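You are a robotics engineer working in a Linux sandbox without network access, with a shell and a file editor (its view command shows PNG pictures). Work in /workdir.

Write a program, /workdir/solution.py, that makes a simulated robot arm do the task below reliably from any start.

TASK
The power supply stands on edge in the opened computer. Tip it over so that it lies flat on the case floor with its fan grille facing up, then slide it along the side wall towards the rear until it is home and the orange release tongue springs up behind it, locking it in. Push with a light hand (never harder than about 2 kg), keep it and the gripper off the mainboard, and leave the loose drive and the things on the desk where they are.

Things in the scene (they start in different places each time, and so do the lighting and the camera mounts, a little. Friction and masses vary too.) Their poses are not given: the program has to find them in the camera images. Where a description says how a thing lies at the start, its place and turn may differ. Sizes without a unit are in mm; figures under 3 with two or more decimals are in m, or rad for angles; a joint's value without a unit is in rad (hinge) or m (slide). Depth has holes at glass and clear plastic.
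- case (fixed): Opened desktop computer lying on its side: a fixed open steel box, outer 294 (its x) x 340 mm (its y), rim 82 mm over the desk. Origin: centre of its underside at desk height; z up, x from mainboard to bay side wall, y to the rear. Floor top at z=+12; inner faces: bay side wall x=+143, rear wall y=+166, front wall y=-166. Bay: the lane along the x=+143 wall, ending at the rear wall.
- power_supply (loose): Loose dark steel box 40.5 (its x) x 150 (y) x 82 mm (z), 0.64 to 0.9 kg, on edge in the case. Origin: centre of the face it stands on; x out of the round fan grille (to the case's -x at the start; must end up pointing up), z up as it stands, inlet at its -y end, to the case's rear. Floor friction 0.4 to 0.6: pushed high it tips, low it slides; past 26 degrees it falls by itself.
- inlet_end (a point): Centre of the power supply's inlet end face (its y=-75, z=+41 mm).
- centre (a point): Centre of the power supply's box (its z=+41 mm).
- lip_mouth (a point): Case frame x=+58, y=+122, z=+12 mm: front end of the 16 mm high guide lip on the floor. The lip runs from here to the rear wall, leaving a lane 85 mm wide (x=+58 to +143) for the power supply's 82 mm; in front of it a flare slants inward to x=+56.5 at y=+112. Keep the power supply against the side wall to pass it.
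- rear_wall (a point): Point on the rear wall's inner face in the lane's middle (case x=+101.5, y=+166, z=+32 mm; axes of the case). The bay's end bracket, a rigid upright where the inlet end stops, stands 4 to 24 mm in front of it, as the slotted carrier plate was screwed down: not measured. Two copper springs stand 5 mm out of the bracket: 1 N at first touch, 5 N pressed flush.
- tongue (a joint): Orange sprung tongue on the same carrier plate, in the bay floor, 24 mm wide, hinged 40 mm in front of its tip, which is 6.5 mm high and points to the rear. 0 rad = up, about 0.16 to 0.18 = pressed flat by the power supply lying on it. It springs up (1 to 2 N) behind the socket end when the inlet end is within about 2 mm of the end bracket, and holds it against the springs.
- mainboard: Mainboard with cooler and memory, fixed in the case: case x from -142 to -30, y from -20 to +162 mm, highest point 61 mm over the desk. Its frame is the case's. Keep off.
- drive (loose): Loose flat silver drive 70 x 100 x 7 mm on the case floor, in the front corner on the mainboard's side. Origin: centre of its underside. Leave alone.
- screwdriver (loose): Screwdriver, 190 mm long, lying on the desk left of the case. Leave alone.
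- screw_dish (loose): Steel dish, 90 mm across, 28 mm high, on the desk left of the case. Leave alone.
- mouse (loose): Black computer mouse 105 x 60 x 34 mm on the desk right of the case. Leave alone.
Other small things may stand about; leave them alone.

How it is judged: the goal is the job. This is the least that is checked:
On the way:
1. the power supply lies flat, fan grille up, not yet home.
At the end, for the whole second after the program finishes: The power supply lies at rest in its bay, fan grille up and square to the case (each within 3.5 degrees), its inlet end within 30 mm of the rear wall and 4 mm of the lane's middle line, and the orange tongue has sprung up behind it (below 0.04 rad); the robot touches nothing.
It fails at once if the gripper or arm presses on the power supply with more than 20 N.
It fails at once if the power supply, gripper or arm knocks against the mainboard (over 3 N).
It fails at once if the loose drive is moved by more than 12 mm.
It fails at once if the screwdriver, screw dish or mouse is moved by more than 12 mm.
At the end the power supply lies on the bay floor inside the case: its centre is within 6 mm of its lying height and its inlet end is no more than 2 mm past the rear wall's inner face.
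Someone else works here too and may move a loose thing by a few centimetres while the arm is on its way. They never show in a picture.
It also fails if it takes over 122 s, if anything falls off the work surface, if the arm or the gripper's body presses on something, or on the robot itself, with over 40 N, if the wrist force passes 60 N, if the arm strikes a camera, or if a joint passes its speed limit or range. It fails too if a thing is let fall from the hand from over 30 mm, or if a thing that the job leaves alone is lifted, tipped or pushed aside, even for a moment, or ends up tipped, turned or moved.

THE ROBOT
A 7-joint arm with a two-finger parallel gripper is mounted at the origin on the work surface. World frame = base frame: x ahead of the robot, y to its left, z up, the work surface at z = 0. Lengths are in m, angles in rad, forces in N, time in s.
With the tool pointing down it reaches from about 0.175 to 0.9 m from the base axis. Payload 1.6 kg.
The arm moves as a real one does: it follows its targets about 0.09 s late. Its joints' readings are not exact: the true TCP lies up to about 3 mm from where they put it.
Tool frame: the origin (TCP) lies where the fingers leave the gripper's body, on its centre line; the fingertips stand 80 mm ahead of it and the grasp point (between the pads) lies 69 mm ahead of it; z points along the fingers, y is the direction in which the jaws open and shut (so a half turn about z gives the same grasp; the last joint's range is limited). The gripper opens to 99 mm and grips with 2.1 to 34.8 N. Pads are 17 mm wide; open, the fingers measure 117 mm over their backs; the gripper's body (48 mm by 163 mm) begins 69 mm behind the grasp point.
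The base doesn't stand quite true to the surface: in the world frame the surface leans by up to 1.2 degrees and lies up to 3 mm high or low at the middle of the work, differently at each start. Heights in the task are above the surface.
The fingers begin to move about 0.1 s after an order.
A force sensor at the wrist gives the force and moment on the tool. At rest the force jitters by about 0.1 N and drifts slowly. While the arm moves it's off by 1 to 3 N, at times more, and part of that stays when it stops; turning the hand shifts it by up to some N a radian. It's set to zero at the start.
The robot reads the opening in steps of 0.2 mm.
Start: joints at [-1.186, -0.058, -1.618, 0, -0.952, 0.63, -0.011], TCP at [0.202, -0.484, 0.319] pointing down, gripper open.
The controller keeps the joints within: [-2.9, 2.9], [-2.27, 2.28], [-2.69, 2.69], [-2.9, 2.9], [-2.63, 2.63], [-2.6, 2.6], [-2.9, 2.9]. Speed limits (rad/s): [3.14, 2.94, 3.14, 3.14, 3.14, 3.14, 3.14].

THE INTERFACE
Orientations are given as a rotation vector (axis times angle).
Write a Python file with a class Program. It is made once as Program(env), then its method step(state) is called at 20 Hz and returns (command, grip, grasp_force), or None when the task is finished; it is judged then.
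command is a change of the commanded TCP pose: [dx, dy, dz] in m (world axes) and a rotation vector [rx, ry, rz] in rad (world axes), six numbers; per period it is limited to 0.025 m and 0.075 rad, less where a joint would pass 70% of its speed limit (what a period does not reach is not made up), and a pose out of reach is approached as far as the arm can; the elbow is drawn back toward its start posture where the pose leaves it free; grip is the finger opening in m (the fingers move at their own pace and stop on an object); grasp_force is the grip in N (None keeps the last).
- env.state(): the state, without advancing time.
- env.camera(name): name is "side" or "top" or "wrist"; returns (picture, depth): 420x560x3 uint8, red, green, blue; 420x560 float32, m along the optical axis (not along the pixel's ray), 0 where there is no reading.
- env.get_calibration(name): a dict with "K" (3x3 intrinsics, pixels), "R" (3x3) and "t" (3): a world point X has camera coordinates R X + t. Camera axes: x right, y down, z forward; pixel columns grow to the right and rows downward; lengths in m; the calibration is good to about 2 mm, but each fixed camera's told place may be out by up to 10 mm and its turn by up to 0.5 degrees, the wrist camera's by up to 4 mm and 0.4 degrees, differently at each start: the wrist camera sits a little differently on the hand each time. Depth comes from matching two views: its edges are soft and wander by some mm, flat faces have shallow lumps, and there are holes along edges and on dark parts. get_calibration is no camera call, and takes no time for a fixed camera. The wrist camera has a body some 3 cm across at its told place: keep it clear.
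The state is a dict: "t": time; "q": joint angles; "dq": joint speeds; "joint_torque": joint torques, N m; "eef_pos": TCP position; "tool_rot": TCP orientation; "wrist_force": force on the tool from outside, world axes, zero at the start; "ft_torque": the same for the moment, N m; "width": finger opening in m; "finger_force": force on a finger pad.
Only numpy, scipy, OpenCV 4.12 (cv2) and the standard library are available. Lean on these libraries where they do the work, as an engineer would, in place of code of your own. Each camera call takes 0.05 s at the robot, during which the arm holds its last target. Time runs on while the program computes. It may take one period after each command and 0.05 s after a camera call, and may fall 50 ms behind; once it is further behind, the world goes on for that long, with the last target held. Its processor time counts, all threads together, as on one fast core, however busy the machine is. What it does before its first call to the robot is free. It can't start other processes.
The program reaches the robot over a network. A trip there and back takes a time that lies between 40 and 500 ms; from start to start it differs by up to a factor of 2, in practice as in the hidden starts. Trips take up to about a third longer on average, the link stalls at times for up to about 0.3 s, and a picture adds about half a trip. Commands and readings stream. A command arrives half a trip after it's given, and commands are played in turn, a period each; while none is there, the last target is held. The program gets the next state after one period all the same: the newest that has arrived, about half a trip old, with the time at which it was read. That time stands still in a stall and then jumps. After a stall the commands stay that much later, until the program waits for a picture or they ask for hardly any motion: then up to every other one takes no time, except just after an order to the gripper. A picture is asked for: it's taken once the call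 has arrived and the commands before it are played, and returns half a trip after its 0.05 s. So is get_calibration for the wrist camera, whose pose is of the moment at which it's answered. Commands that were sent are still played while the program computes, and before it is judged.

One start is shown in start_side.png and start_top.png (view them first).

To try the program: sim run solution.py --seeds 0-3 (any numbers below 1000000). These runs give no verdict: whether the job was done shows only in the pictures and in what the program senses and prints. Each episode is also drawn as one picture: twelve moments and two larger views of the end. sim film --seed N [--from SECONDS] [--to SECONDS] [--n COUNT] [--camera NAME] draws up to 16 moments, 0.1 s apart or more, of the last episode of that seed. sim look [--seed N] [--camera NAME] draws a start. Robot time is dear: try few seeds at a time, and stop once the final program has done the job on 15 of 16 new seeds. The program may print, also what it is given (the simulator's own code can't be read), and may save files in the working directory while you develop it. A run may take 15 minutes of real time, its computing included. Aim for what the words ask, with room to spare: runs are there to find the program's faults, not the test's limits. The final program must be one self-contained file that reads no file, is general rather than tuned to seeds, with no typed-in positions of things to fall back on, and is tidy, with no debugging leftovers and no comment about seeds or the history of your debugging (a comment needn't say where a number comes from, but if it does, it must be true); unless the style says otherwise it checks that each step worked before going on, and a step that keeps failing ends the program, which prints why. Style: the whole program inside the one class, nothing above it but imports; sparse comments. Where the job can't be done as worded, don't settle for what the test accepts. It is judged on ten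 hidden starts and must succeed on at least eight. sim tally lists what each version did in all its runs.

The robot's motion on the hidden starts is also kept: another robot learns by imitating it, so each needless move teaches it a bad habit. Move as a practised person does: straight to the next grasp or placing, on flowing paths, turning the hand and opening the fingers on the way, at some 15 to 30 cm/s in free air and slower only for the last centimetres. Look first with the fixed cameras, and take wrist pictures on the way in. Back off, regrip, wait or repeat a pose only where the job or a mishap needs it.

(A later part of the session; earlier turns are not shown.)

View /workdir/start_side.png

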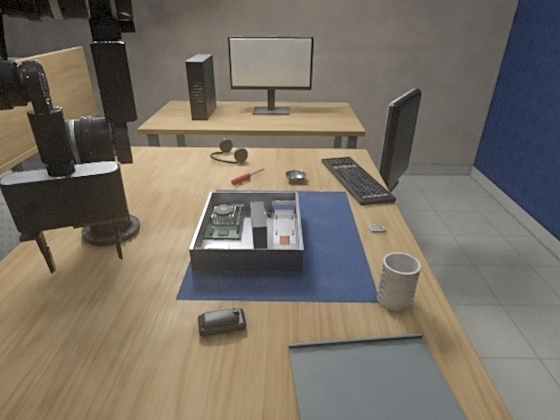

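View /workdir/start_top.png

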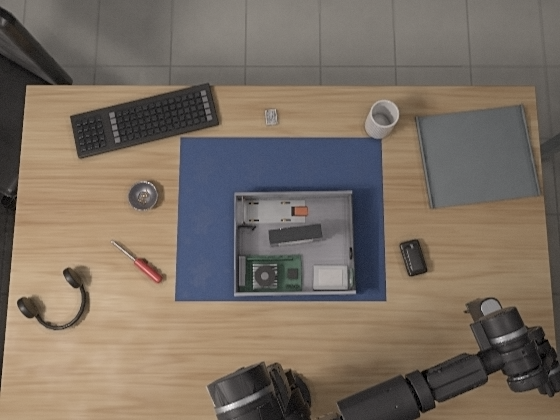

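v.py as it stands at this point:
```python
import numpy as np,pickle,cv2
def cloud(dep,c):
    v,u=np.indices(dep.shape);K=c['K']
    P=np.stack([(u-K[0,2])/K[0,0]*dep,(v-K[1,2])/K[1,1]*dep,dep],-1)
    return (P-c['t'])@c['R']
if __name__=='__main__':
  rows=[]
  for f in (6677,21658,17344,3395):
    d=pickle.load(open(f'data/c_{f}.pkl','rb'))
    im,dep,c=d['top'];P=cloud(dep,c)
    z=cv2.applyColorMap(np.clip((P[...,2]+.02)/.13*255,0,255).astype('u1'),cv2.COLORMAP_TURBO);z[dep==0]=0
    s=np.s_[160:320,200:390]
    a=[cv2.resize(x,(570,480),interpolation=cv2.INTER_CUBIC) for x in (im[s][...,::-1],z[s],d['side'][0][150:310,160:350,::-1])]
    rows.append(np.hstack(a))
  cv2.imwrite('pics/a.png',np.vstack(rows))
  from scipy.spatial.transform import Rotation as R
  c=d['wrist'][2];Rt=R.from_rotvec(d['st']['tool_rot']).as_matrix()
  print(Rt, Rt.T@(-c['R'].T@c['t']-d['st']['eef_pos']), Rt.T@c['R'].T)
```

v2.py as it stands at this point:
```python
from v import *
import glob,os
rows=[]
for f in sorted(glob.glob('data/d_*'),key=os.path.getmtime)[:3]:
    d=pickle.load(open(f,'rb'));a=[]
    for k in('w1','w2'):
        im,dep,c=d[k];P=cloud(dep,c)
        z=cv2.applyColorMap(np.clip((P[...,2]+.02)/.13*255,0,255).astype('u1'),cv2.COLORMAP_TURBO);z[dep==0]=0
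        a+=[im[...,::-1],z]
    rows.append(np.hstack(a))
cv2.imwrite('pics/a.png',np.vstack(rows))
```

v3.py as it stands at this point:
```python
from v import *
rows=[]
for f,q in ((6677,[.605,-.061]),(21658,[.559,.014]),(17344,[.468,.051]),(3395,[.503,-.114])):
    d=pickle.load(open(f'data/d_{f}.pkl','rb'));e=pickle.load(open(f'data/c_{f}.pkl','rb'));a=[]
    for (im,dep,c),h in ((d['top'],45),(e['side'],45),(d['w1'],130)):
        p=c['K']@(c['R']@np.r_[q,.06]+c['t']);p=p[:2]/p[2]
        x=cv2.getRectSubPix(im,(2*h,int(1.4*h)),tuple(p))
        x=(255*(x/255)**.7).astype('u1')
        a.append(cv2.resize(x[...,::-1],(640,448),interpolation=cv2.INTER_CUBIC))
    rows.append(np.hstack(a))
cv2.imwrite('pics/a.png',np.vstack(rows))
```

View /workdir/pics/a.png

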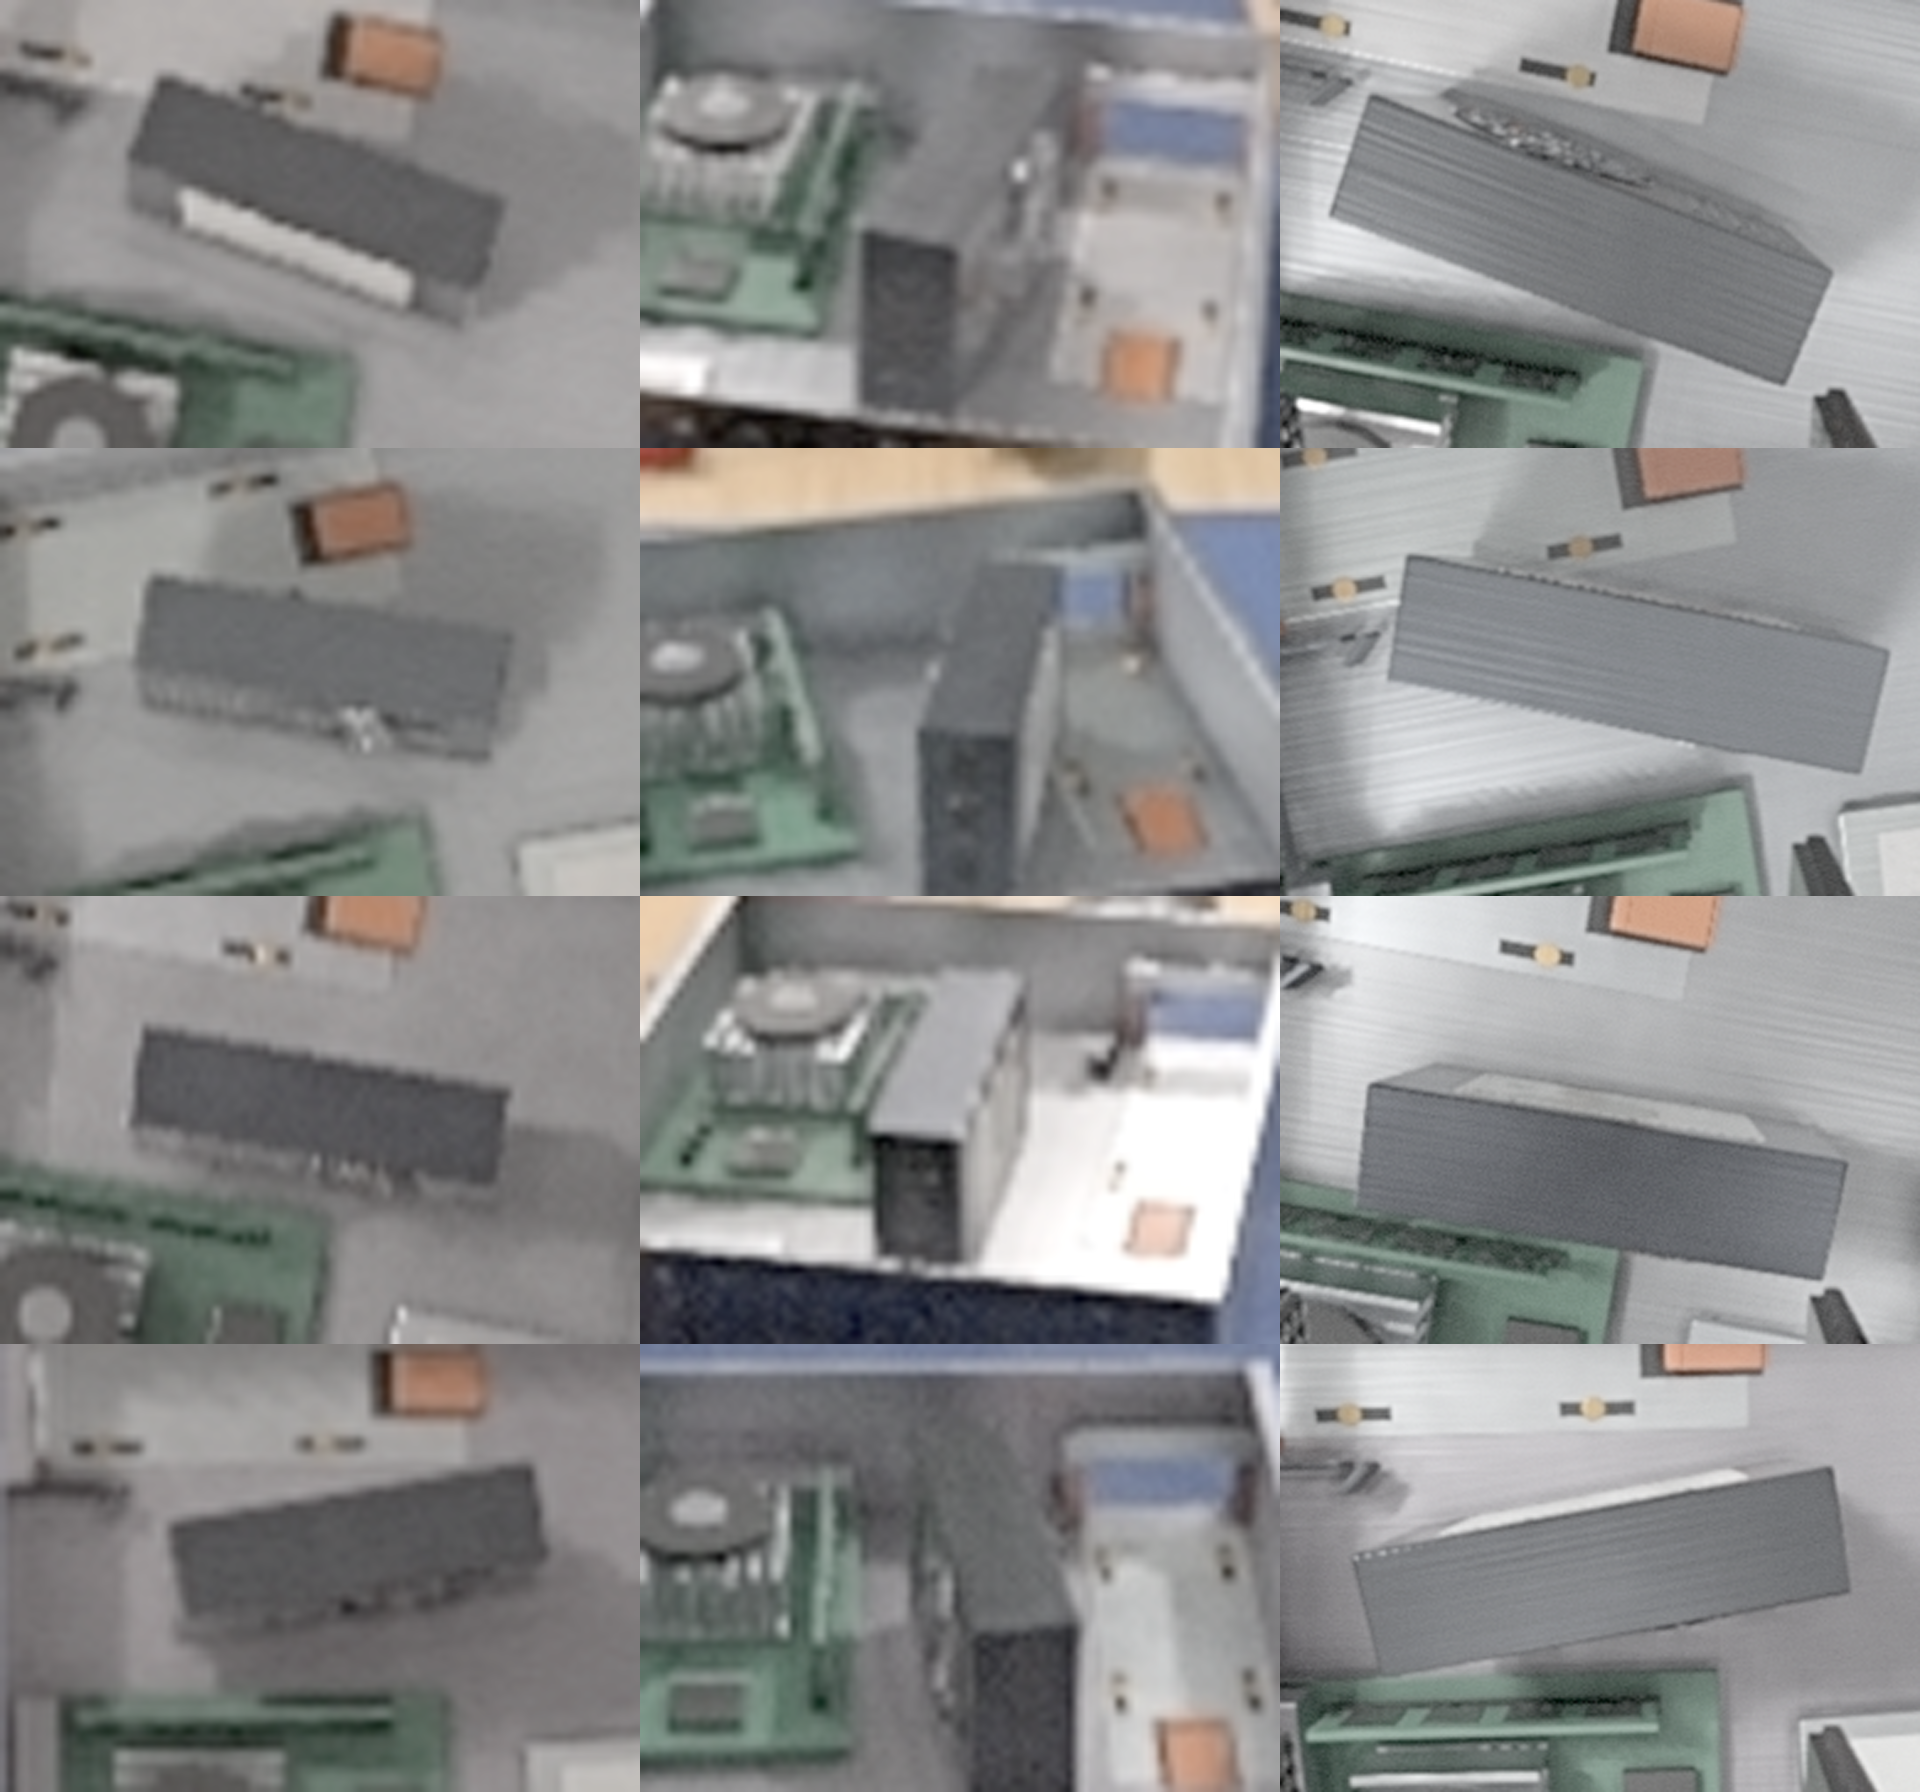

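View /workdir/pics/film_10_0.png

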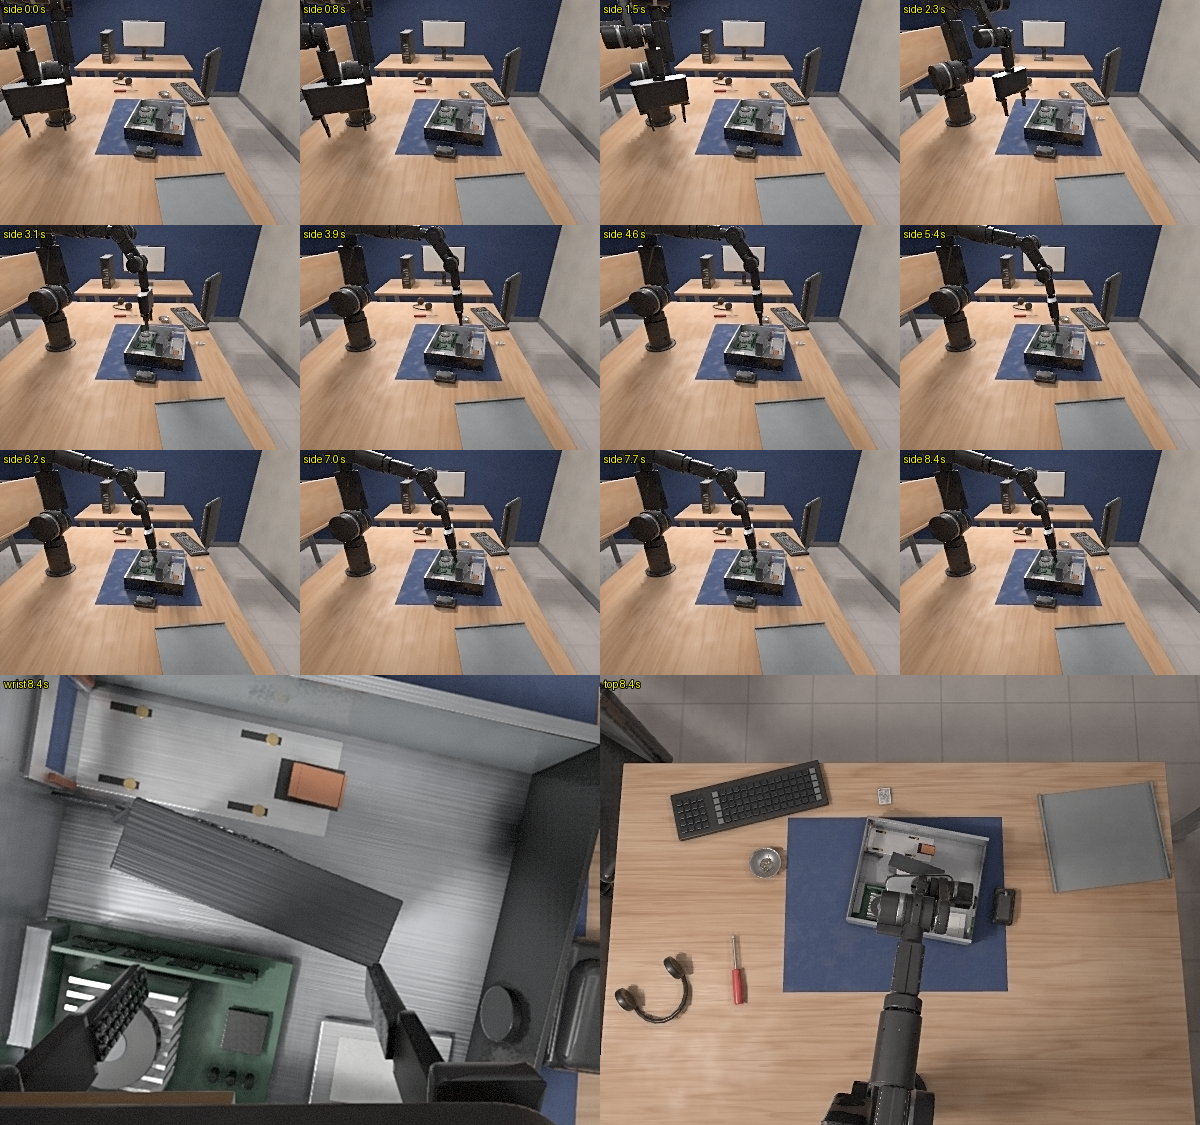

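```bash
cd /workdir; mkdir -p looks; for s in $(seq 4 39); do f=$(sim look --seed $s --camera top | sed 's/.*: //'); cp $f looks/$s.png; done; python3 -c "
import cv2,numpy as np
a=[]
for s in range(4,40):
    i=cv2.imread(f'looks/{s}.png');x=cv2.resize(i[125:325,185:385],(330,330),interpolation=cv2.INTER_CUBIC);cv2.putText(x,str(s),(5,20),0,.7,(0,255,255),2);a.append(x)
print(i.shape)
cv2.imwrite('pics/a.png',np.vstack([np.hstack(a[k:k+6]) for k in range(0,36,6)]))"
```

View /workdir/pics/a.png

```text
(420, 560, 3)
```

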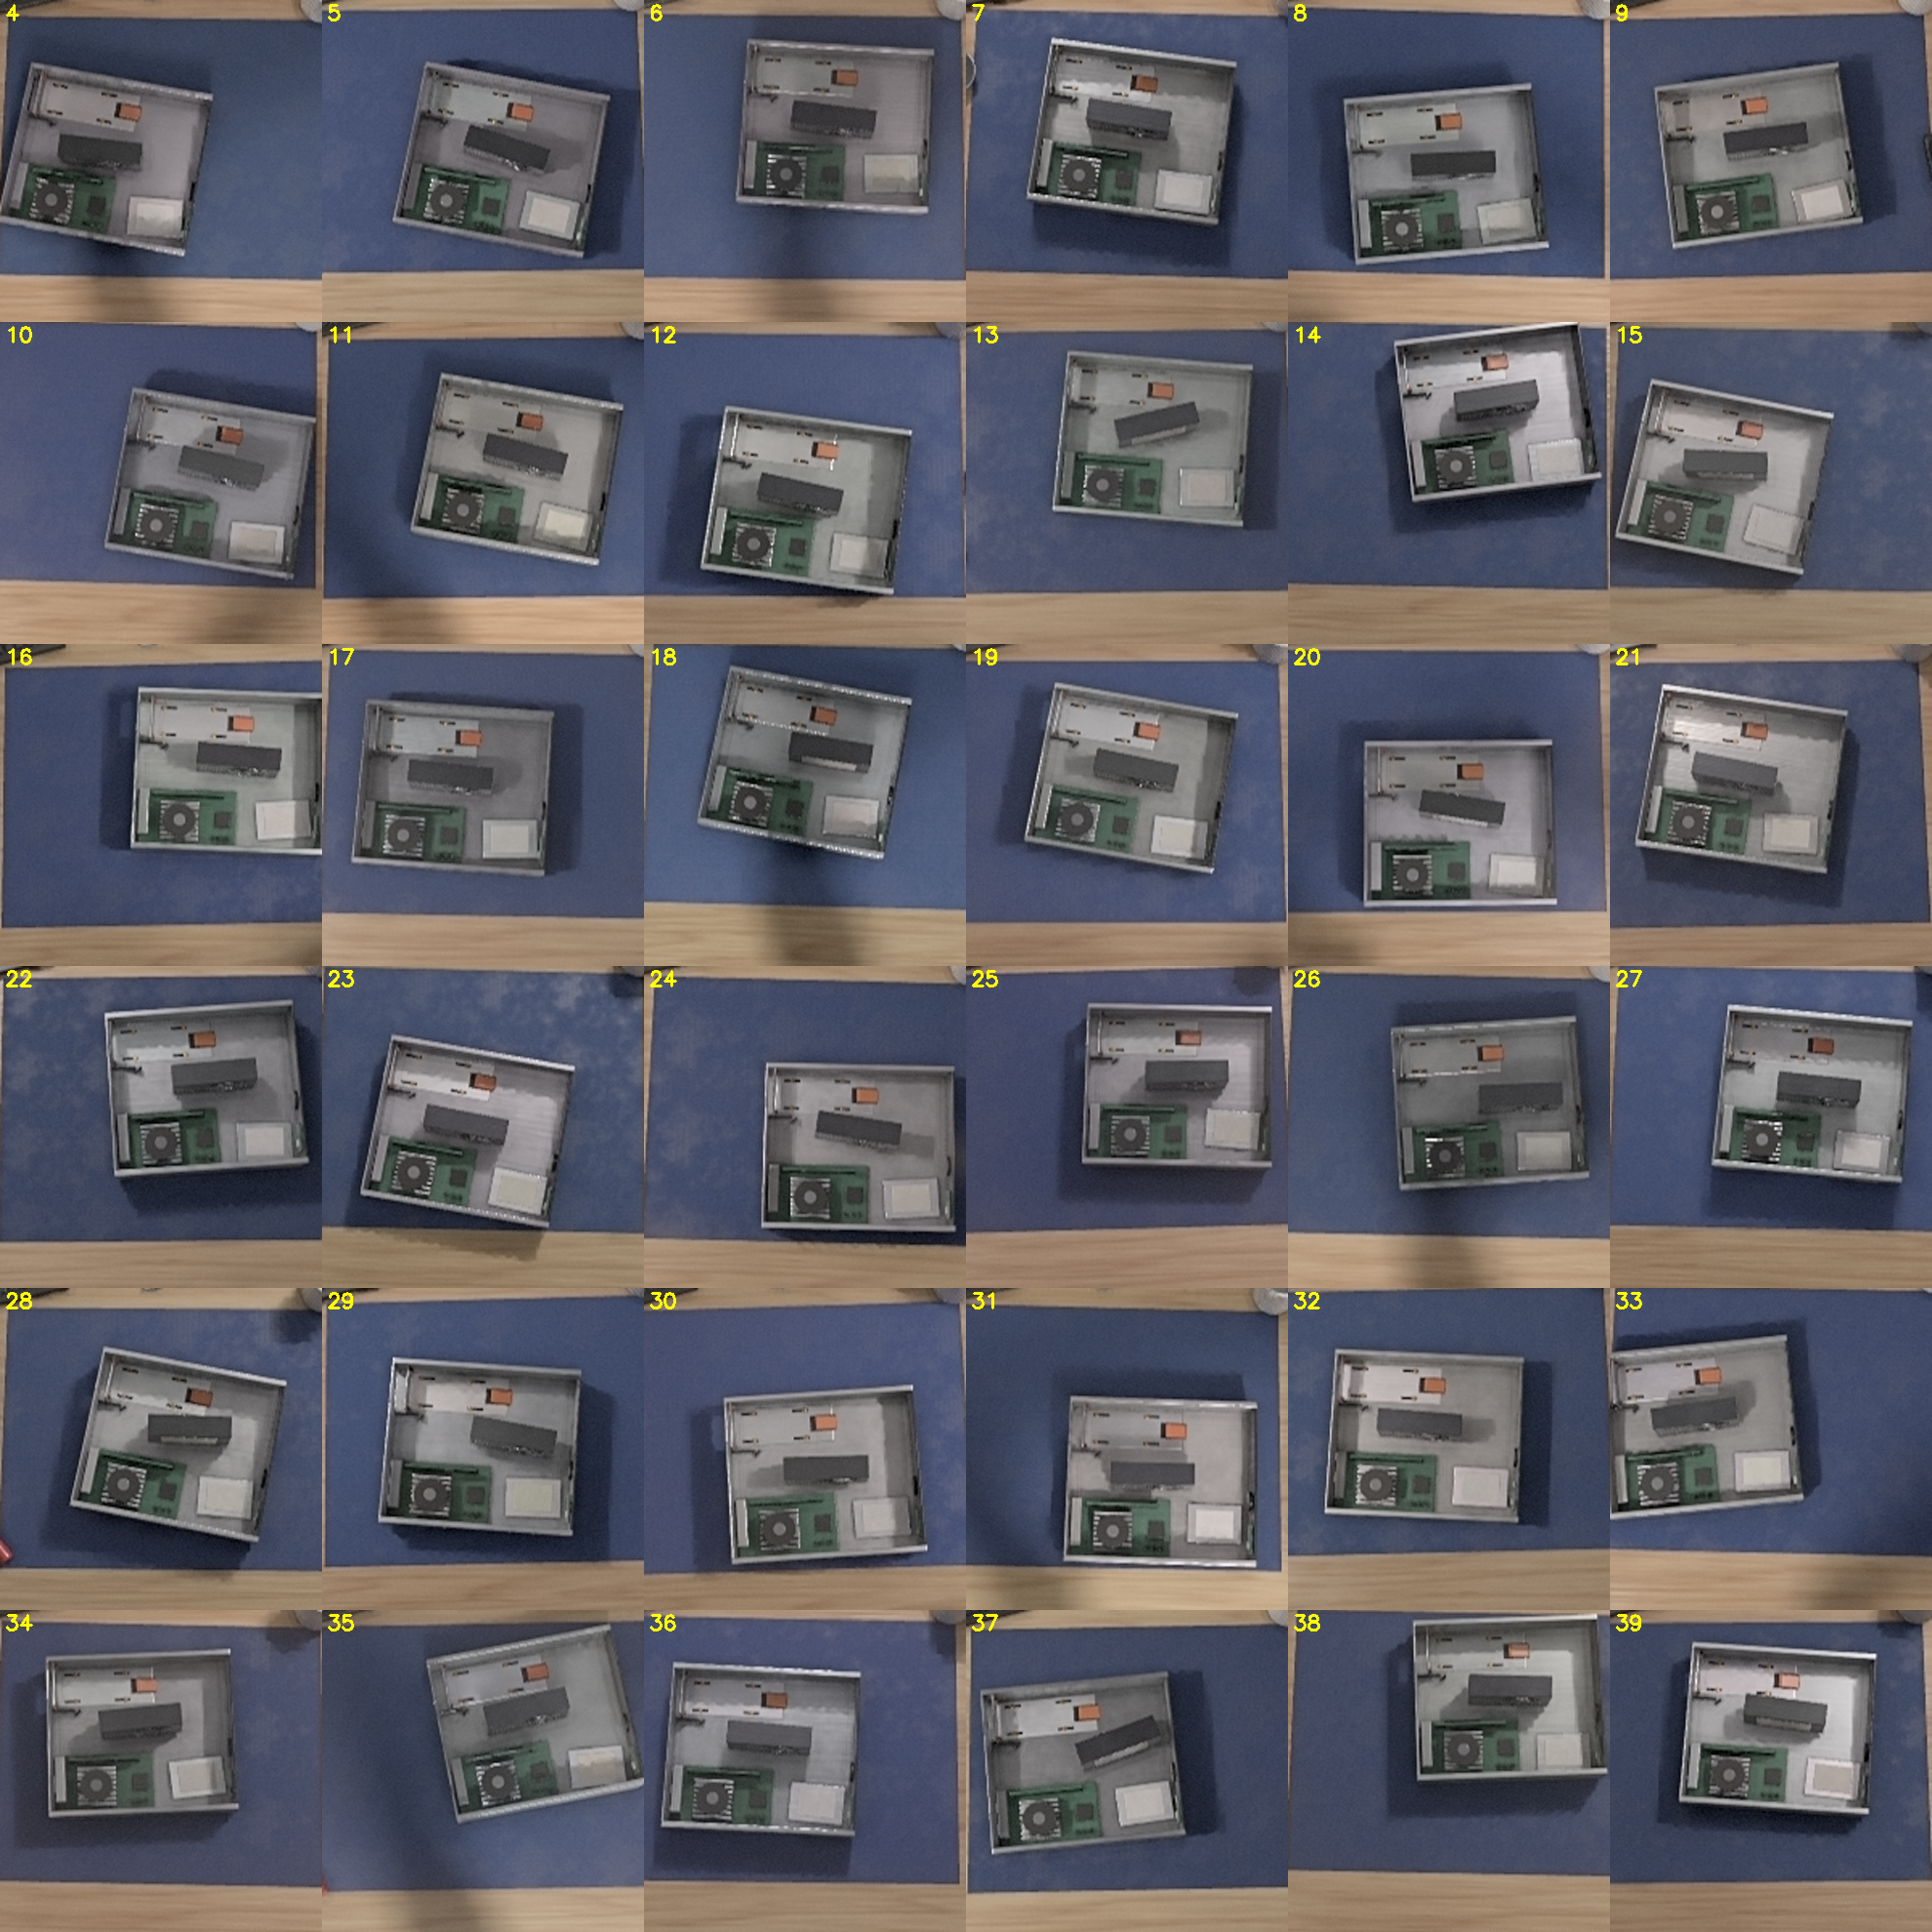

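```bash
cd /workdir; cat > per.py <<'E'
import numpy as np,pickle,cv2,glob,time
from scipy.spatial.transform import Rotation as Rot
from scipy.optimize import least_squares
from v import cloud
def coarse(shot):
    im,dep,c=shot;P=cloud(dep,c)*1000
    m=((dep>0)&(P[...,2]>45)&(P[...,2]<125)).astype('u1')
    n,lab=cv2.connectedComponents(cv2.dilate(m,np.ones((7,7),'u1')))
    for k in range(1,n):
        q=P[(lab==k)&(m>0)]
        if len(q)<500: continue
        (x,y),(w,h),a=cv2.minAreaRect(q[:,:2].astype('f4'))
        if w>h: w,h,a=h,w,a+90
        a=(a+90)%180-90
        if abs(w-294)<30 and abs(h-340)<30: return np.array([x,y,0]),Rot.from_euler('z',a,degrees=True),(w,h)
def refine(P,o,r):
    for tol in (20,8,4):
        Q=r.inv().apply(P-o);x,y,z=Q.T
        wall=(z>28)&(z<66)
        S=[((abs(z-12)<tol)&(x>-20)&(x<125)&(y>-145)&(y<100),2,12),(wall&(abs(x-143)<tol)&(abs(y)<120),0,143),
           (wall&(abs(y+166)<tol)&(x>-10)&(x<125),1,-166),(wall&(abs(y-166)<tol)&(x>-25)&(x<45),1,166)]
        A=[];b=[]
        for m,k,v in S:
            n=np.eye(3)[k];q=Q[m];A.append(np.c_[np.tile(n,(len(q),1)),np.cross(q,n)]);b.append(q[:,k]-v)
        s=np.linalg.lstsq(np.vstack(A),np.concatenate(b),rcond=None)[0]
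        o=o+r.apply(s[:3]);r=r*Rot.from_rotvec(s[3:])
    print('   ',[(len(v),round(v.mean(),2),round(v.std(),2)) for v in b])
    return o,r
if __name__=='__main__':
  np.set_printoptions(precision=1,suppress=True,linewidth=200,legacy='1.25')
  for f in (6677,21658,17344,3395,3315,255):
    d=pickle.load(open(f'data/d_{f}.pkl','rb'))
    o0,r0,wh=coarse(d['top']);print(f,o0,r0.as_rotvec(degrees=True),wh)
    for k in('w1','w2'):
        im,dep,c=d[k];P=cloud(dep,c)*1000
        o,r=refine(P[::2,::2][dep[::2,::2]>0],o0,r0)
        Q=(P-o)@r.as_matrix()
        m=(dep>0)&(abs(Q[...,2]-94)<4)&(abs(Q[...,0])<130)&(abs(Q[...,1])<160)
        m=cv2.morphologyEx(m.astype('u1'),cv2.MORPH_OPEN,np.ones((3,3)))>0
        rc=cv2.minAreaRect(Q[m][:,:2].astype('f4'))
        print('  ',k,o,r.as_rotvec(degrees=True),'psu',np.r_[rc[0],rc[1],rc[2],np.median(Q[m][:,2])])
        s=d['s'+k[1]];T=(P-s['eef_pos']*1000)@Rot.from_rotvec(s['tool_rot']).as_matrix()
        F=T[(dep>0)&(T[...,2]<90)]
        for sg in(1,-1):
            g=F[(F[:,1]*sg>0)&(F[:,2]>58)&(F[:,2]<72)];print('      finger',np.percentile(g[:,0],[5,25,50,95]),np.percentile(g[:,1],[5,50,95]))
    if f==21658:
        img=np.zeros((1500,1500,3),'u1')
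        def pl(a,b,col):
            a=a.astype(int);b=b.astype(int);k=(a>=0)&(a<1500)&(b>=0)&(b<1500);img[b[k],a[k]]=col
        pl(F[:,0]*5+250,F[:,2]*5+50,255);pl(F[:,1]*5+1000,F[:,2]*5+50,255)
        im,dep,c=d['w1'];Q=((cloud(dep,c)*1000-o)@r.as_matrix())[dep>0];Q=Q[Q[:,2]<100]
        q=Q[abs(Q[:,1])<125];pl(q[:,0]*4+750,1000-q[:,2]*4,255)
        q=Q[(Q[:,0]>60)&(Q[:,0]<133)];pl(q[:,1]*4+750,1450-q[:,2]*4,255)
        for v in range(-160,161,20): cv2.putText(img,str(v),(750+v*4,1030),0,.5,(0,255,255));img[600:1450,750+v*4,1]|=80
        cv2.imwrite('pics/a.png',img)
E
python3 per.py
```

View /workdir/pics/a.png

```text
Traceback (most recent call last):
  File "/workdir/per.py", line 33, in <module>
    o0,r0,wh=coarse(d['top']);print(f,o0,r0.as_rotvec(degrees=True),wh)
    ^^^^^^^^
TypeError: cannot unpack non-iterable NoneType object
```

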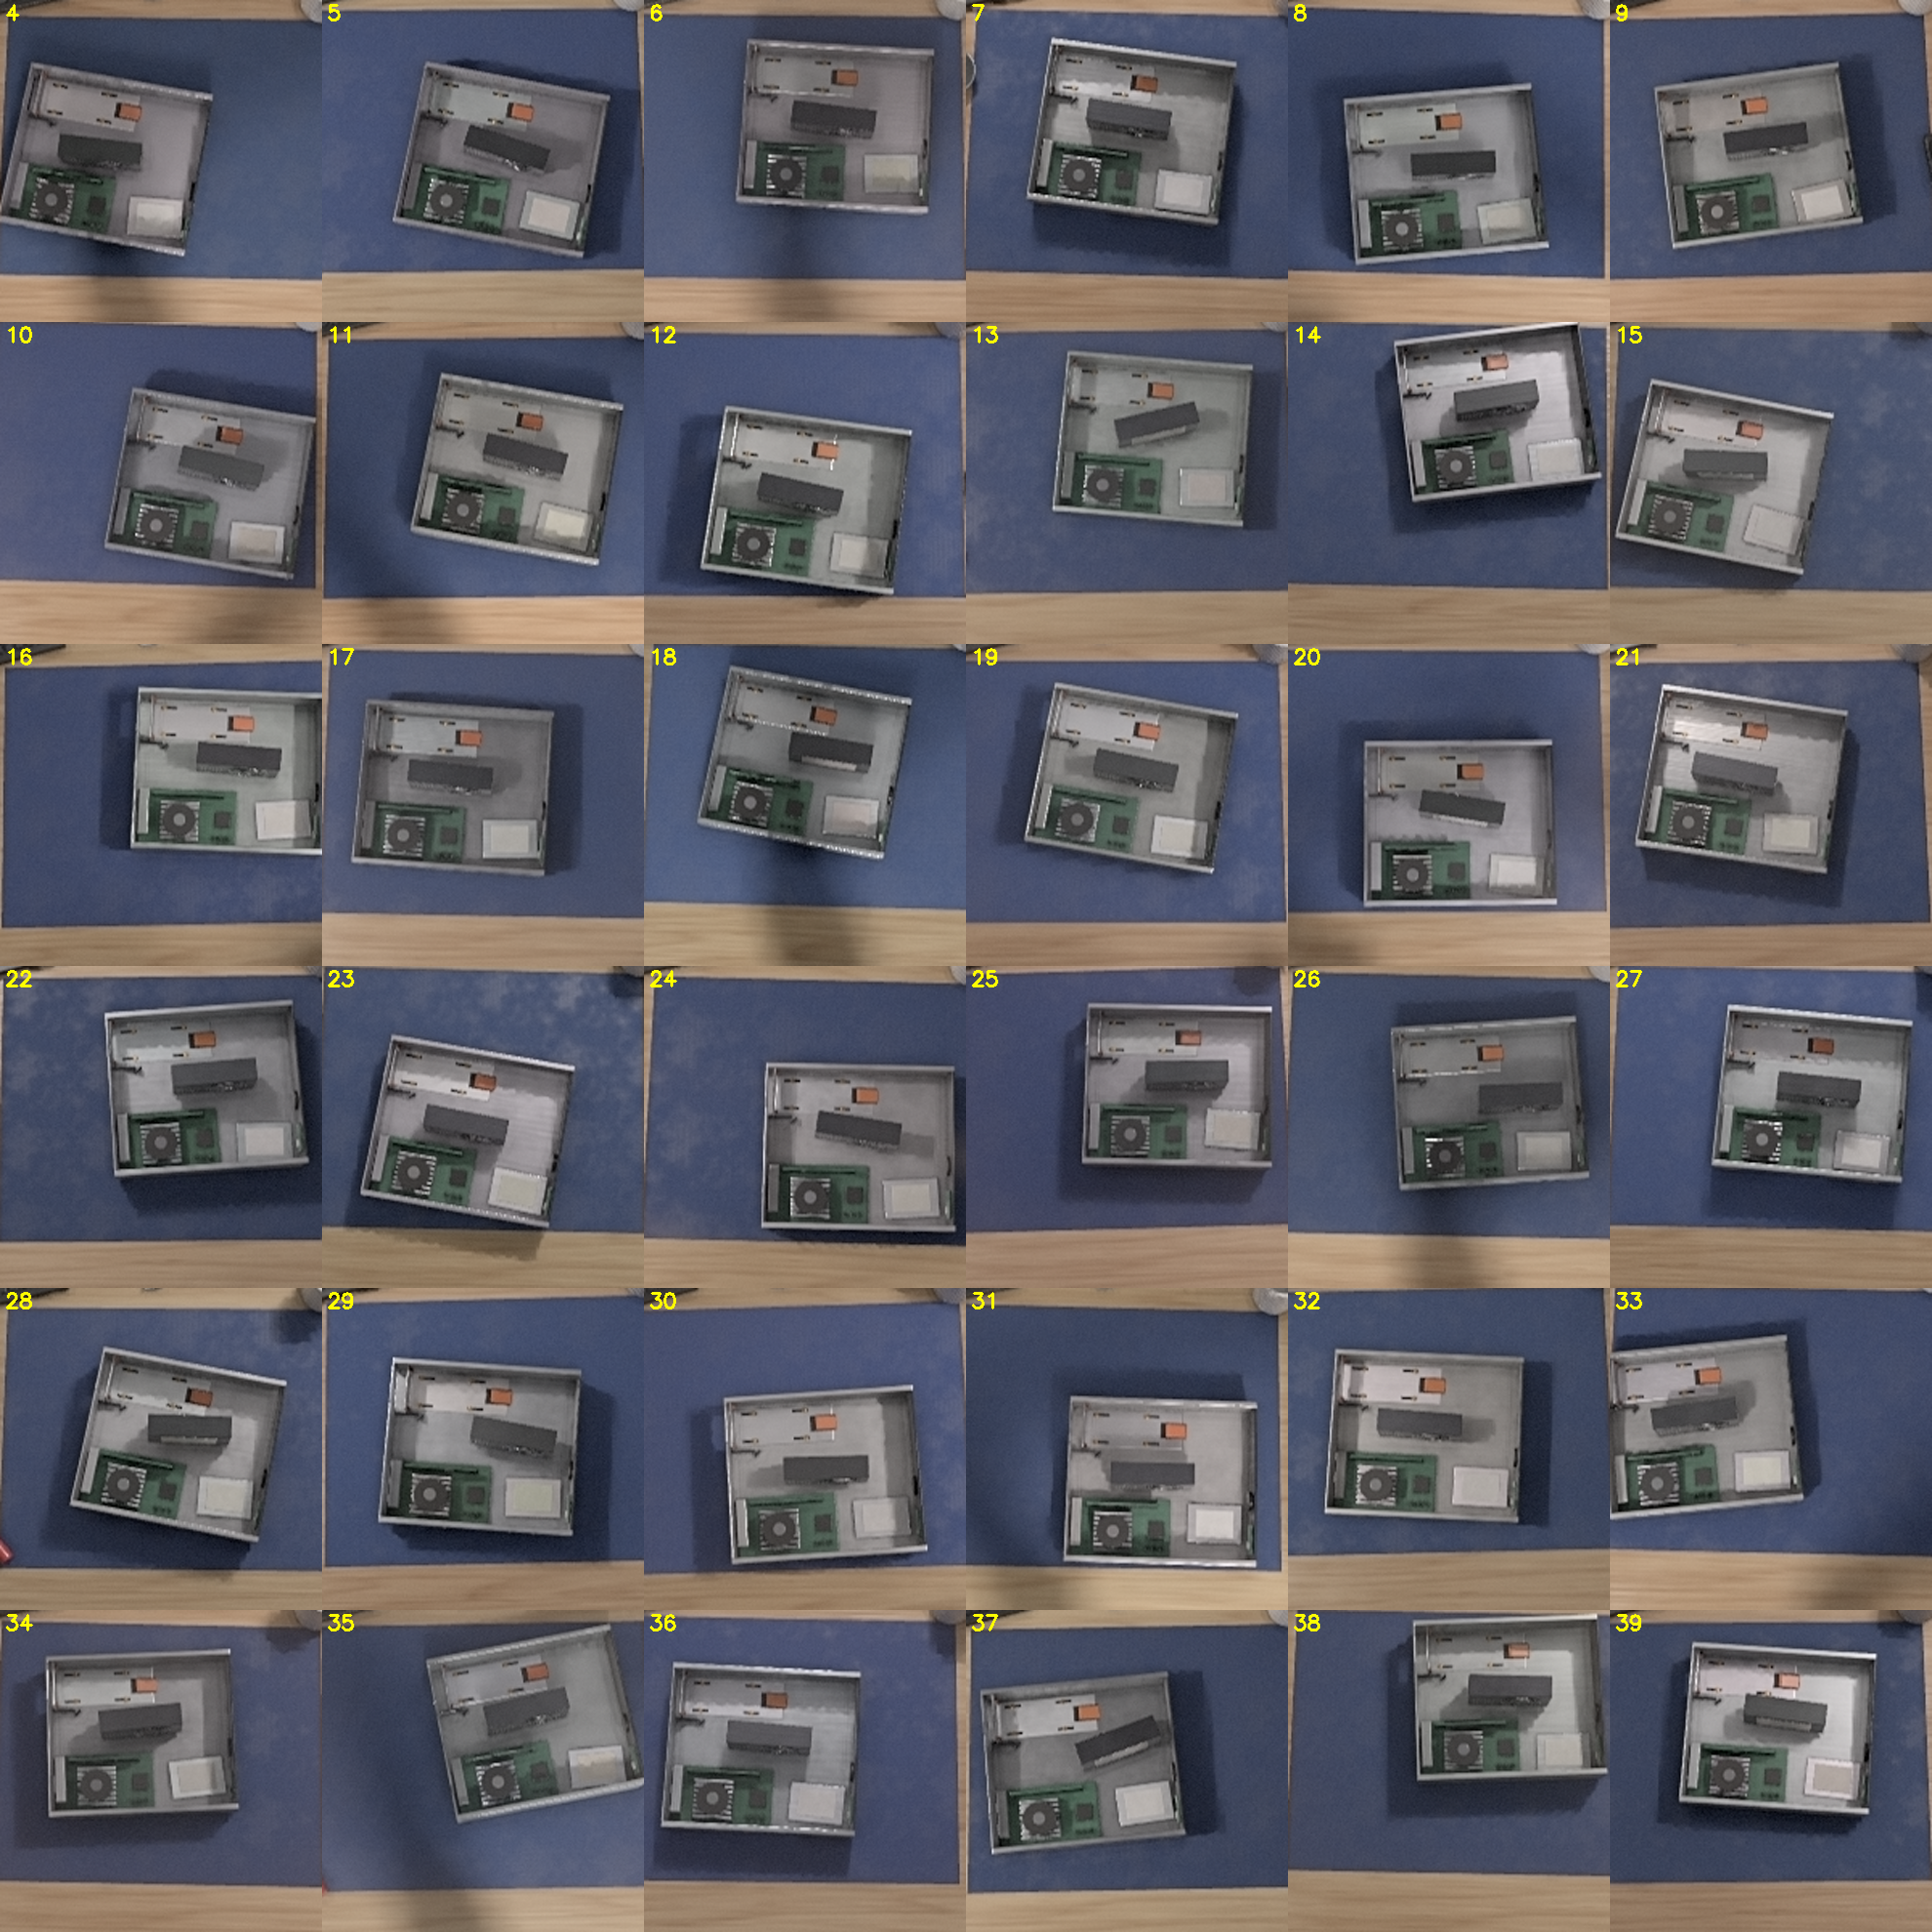

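```bash
cd /workdir; python3 - <<'E'
s=open('per.py').read()
a=s.index('def coarse');b=s.index('def refine')
s=s[:a]+'''def coarse(shot):
    t=time.process_time()
    im,dep,c=shot;P=cloud(dep,c)[dep>0]*1000
    q=P[::20];q=q[abs(q[:,2])<30];A=np.c_[q[:,:2],np.ones(len(q))];k=np.ones(len(q),bool)
    for i in range(3):
        pl=np.linalg.lstsq(A[k],q[k,2],rcond=None)[0];k=abs(A@pl-q[:,2])<8
    h=P[:,2]-P[:,:2]@pl[:2]-pl[2];q=P[(h>45)&(h<100)]
    G=(np.histogram2d(q[:,1],q[:,0],(240,200),((-600,600),(0,1000)))[0]>0).astype('f4');G=cv2.GaussianBlur(G,(0,0),1)
    best=(0,)
    for a in np.arange(-40,41,2):
        r=Rot.from_euler('z',a,degrees=True);T=np.zeros((97,97),'f4')
        cs=r.apply([[144,168,0],[-144,168,0],[-144,-168,0],[144,-168,0]])[:,:2]/5+48
        cv2.polylines(T,[np.round(cs*16).astype('i4')],True,1,1,8,4)
        _,v,_,l=cv2.minMaxLoc(cv2.matchTemplate(G,T/T.sum(),cv2.TM_CCORR))
        if v>best[0]: best=(v,l,r)
    v,l,r=best;xy=(np.array(l)+48.5)*5+[0,-600]
    return np.r_[xy,xy@pl[:2]+pl[2]],Rot.from_rotvec([pl[1],-pl[0],0])*r,(v,time.process_time()-t)
'''+s[b:]
open('per.py','w').write(s)
E
python3 per.py
```

View /workdir/pics/a.png

```text
6677 [592.5 -62.5   1.9] [  0.7   0.1 -12. ] (0.5499328374862671, 0.06540630199999997)
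    [(6404, -0.12, 0.9), (685, -0.06, 0.7), (882, 0.14, 0.64), (489, -0.21, 0.79)]
   w1 [577.2 -61.5   5.7] [  1.2   0.2 -11.3] psu [ 25.8   9.4 149.1  41.   80.2  93.4]
      finger [-4.9 -4.1 -0.2 16.8] [48.4 49.4 60.3]
      finger [-5.3 -4.6 -3.6 28.4] [-61.5 -51.7 -49.6]
    [(9522, -0.11, 0.87), (1953, -0.0, 0.56), (1724, 0.23, 0.63), (1052, -0.38, 0.63)]
   w2 [578.4 -62.1   5. ] [  1.2   0.1 -11.4] psu [ 25.5  10.1 149.6  41.1  79.3  93.5]
      finger [-5.  -4.2 -0.3 14. ] [48.5 49.5 59.5]
      finger [-5.5 -4.8 -3.8 31.5] [-61.6 -51.8 -49.7]
21658 [532.5  -2.5   4.5] [ 0.4  0.9 10. ] (0.5774894952774048, 0.04919229700000005)
    [(6485, -0.11, 0.9), (800, -0.07, 0.59), (949, -0.22, 0.64), (336, 0.64, 0.72)]
   w1 [532.5 -15.3   1.4] [0.4 1.  9.8] psu [ 33.9   9.8 149.9  40.7  69.1  93.9]
      finger [-5.1 -4.1 -0.6 13.2] [52.3 53.5 67.4]
      finger [-5.4 -4.9 -4.  20.4] [-54.7 -47.8 -45.6]
    [(9092, -0.11, 0.87), (2078, 0.0, 0.54), (1860, -0.25, 0.67), (899, 0.55, 0.67)]
   w2 [532.6 -15.6   0.4] [0.4 1.  9.8] psu [ 33.6  10.1 150.7  41.3  68.9  93.9]
      finger [-5.4 -4.3 -1.2 13.7] [52.2 53.5 66.2]
      finger [-5.7 -5.1 -4.2 26.3] [-56.8 -48.1 -45.8]
17344 [467.5  62.5   9.9] [  0.9  -0.4 -10. ] (0.5259916186332703, 0.04226190299999999)
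    [(7003, -0.04, 0.88), (750, -0.25, 0.63), (785, 0.11, 0.58), (519, -0.15, 0.7)]
   w1 [447.7  60.4   1.3] [  0.8  -0.3 -10. ] psu [  8.   -9.5  42.1 148.9   1.3  93.8]
      finger [-4.5 -3.5 -0.1 16.9] [48.9 50.1 59.6]
      finger [-4.2 -3.6 -3.  16.7] [-60.2 -51.  -49.2]
    [(9917, -0.04, 0.85), (1696, -0.13, 0.55), (1543, 0.14, 0.61), (792, -0.3, 0.7)]
   w2 [448.3  60.3   0.3] [  0.9  -0.2 -10. ] psu [  6.9  -9.4  40.6 149.6   0.3  93.9]
      finger [-4.3 -3.4 -0.1 15.3] [48.9 50.3 63.4]
      finger [-4.1 -3.6 -2.9 30.9] [-60.5 -51.  -49.1]
3395 [ 492.5 -147.5    2. ] [-0.  -1.1  0. ] (0.47993528842926025, 0.04654499599999995)
    [(6695, -0.12, 0.91), (736, -0.16, 0.63), (940, -0.35, 0.73), (420, 0.76, 0.67)]
   w1 [ 485.1 -137.9   -1.5] [ 0.7 -1.   1.3] psu [ 23.1  21.8  41.4 149.7   8.8  93.9]
      finger [-7.1 -6.3 -2.4 12.3] [50.1 51.1 62.6]
      finger [-6.8 -6.3 -5.4 13.6] [-57.9 -50.6 -48.7]
    [(9628, -0.11, 0.85), (1736, -0.0, 0.57), (1875, -0.32, 0.67), (897, 0.66, 0.61)]
   w2 [ 486.3 -138.1   -1.5] [ 0.8 -1.1  1.3] psu [ 22.8  21.4  41.  150.5   8.7  93.9]
      finger [-7.2 -6.3 -3.  12.3] [50.  51.  64.7]
      finger [-6.9 -6.3 -5.  22.3] [-61.8 -50.9 -48.6]
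3315 [492.5 107.5  -5. ] [ -0.3   0.7 -10. ] (0.49178212881088257, 0.040621099999999855)
    [(7151, -0.09, 0.89), (1055, -0.01, 0.61), (876, -0.13, 0.66), (511, 0.23, 0.71)]
   w1 [490.9 106.4   1.6] [ -0.    0.7 -10. ] psu [  8.8  13.7  41.8 150.3   4.4  93.9]
      finger [-7.2 -6.3 -2.5  8.6] [50.  51.  58.7]
      finger [-8.  -7.4 -6.6 10.8] [-57.6 -50.5 -47.9]
    [(9778, -0.1, 0.84), (1008, -0.0, 0.64), (1675, -0.1, 0.57), (1070, 0.15, 0.69)]
   w2 [491.8 106.2   1. ] [ -0.    0.8 -10.1] psu [  9.   13.3  40.9 150.    3.1  93.9]
      finger [-7.  -6.1 -2.9 16.1] [49.9 51.  64.2]
      finger [-7.8 -7.3 -6.2 26.4] [-63.8 -50.5 -48.2]
255 [482.5 -42.5  -3.5] [  1.    0.1 -12. ] (0.49767550826072693, 0.0399290000000001)
    [(6461, -0.11, 0.93), (863, -0.0, 0.5), (725, 0.02, 0.67), (559, -0.02, 0.67)]
   w1 [479.9 -42.4  -1.1] [  1.2   0.1 -12.1] psu [ 18.   -3.2 149.6  41.5  83.6  93.7]
      finger [-10.   -9.1  -6.2   5.6] [48.7 49.7 59.4]
      finger [-9.6 -9.  -7.9  9.2] [-59.3 -51.1 -49.4]
    [(9196, -0.11, 0.85), (1201, 0.0, 0.54), (1367, 0.01, 0.6), (394, -0.03, 0.71)]
   w2 [480.6 -42.5  -1.2] [  1.3   0.1 -12.1] psu [ 18.   -2.8 150.7  40.4  82.9  93.8]
      finger [-10.   -9.2  -5.9   7. ] [48.6 49.7 60.4]
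      finger [-9.5 -8.9 -7.6 11.8] [-59.7 -51.2 -49.5]
```

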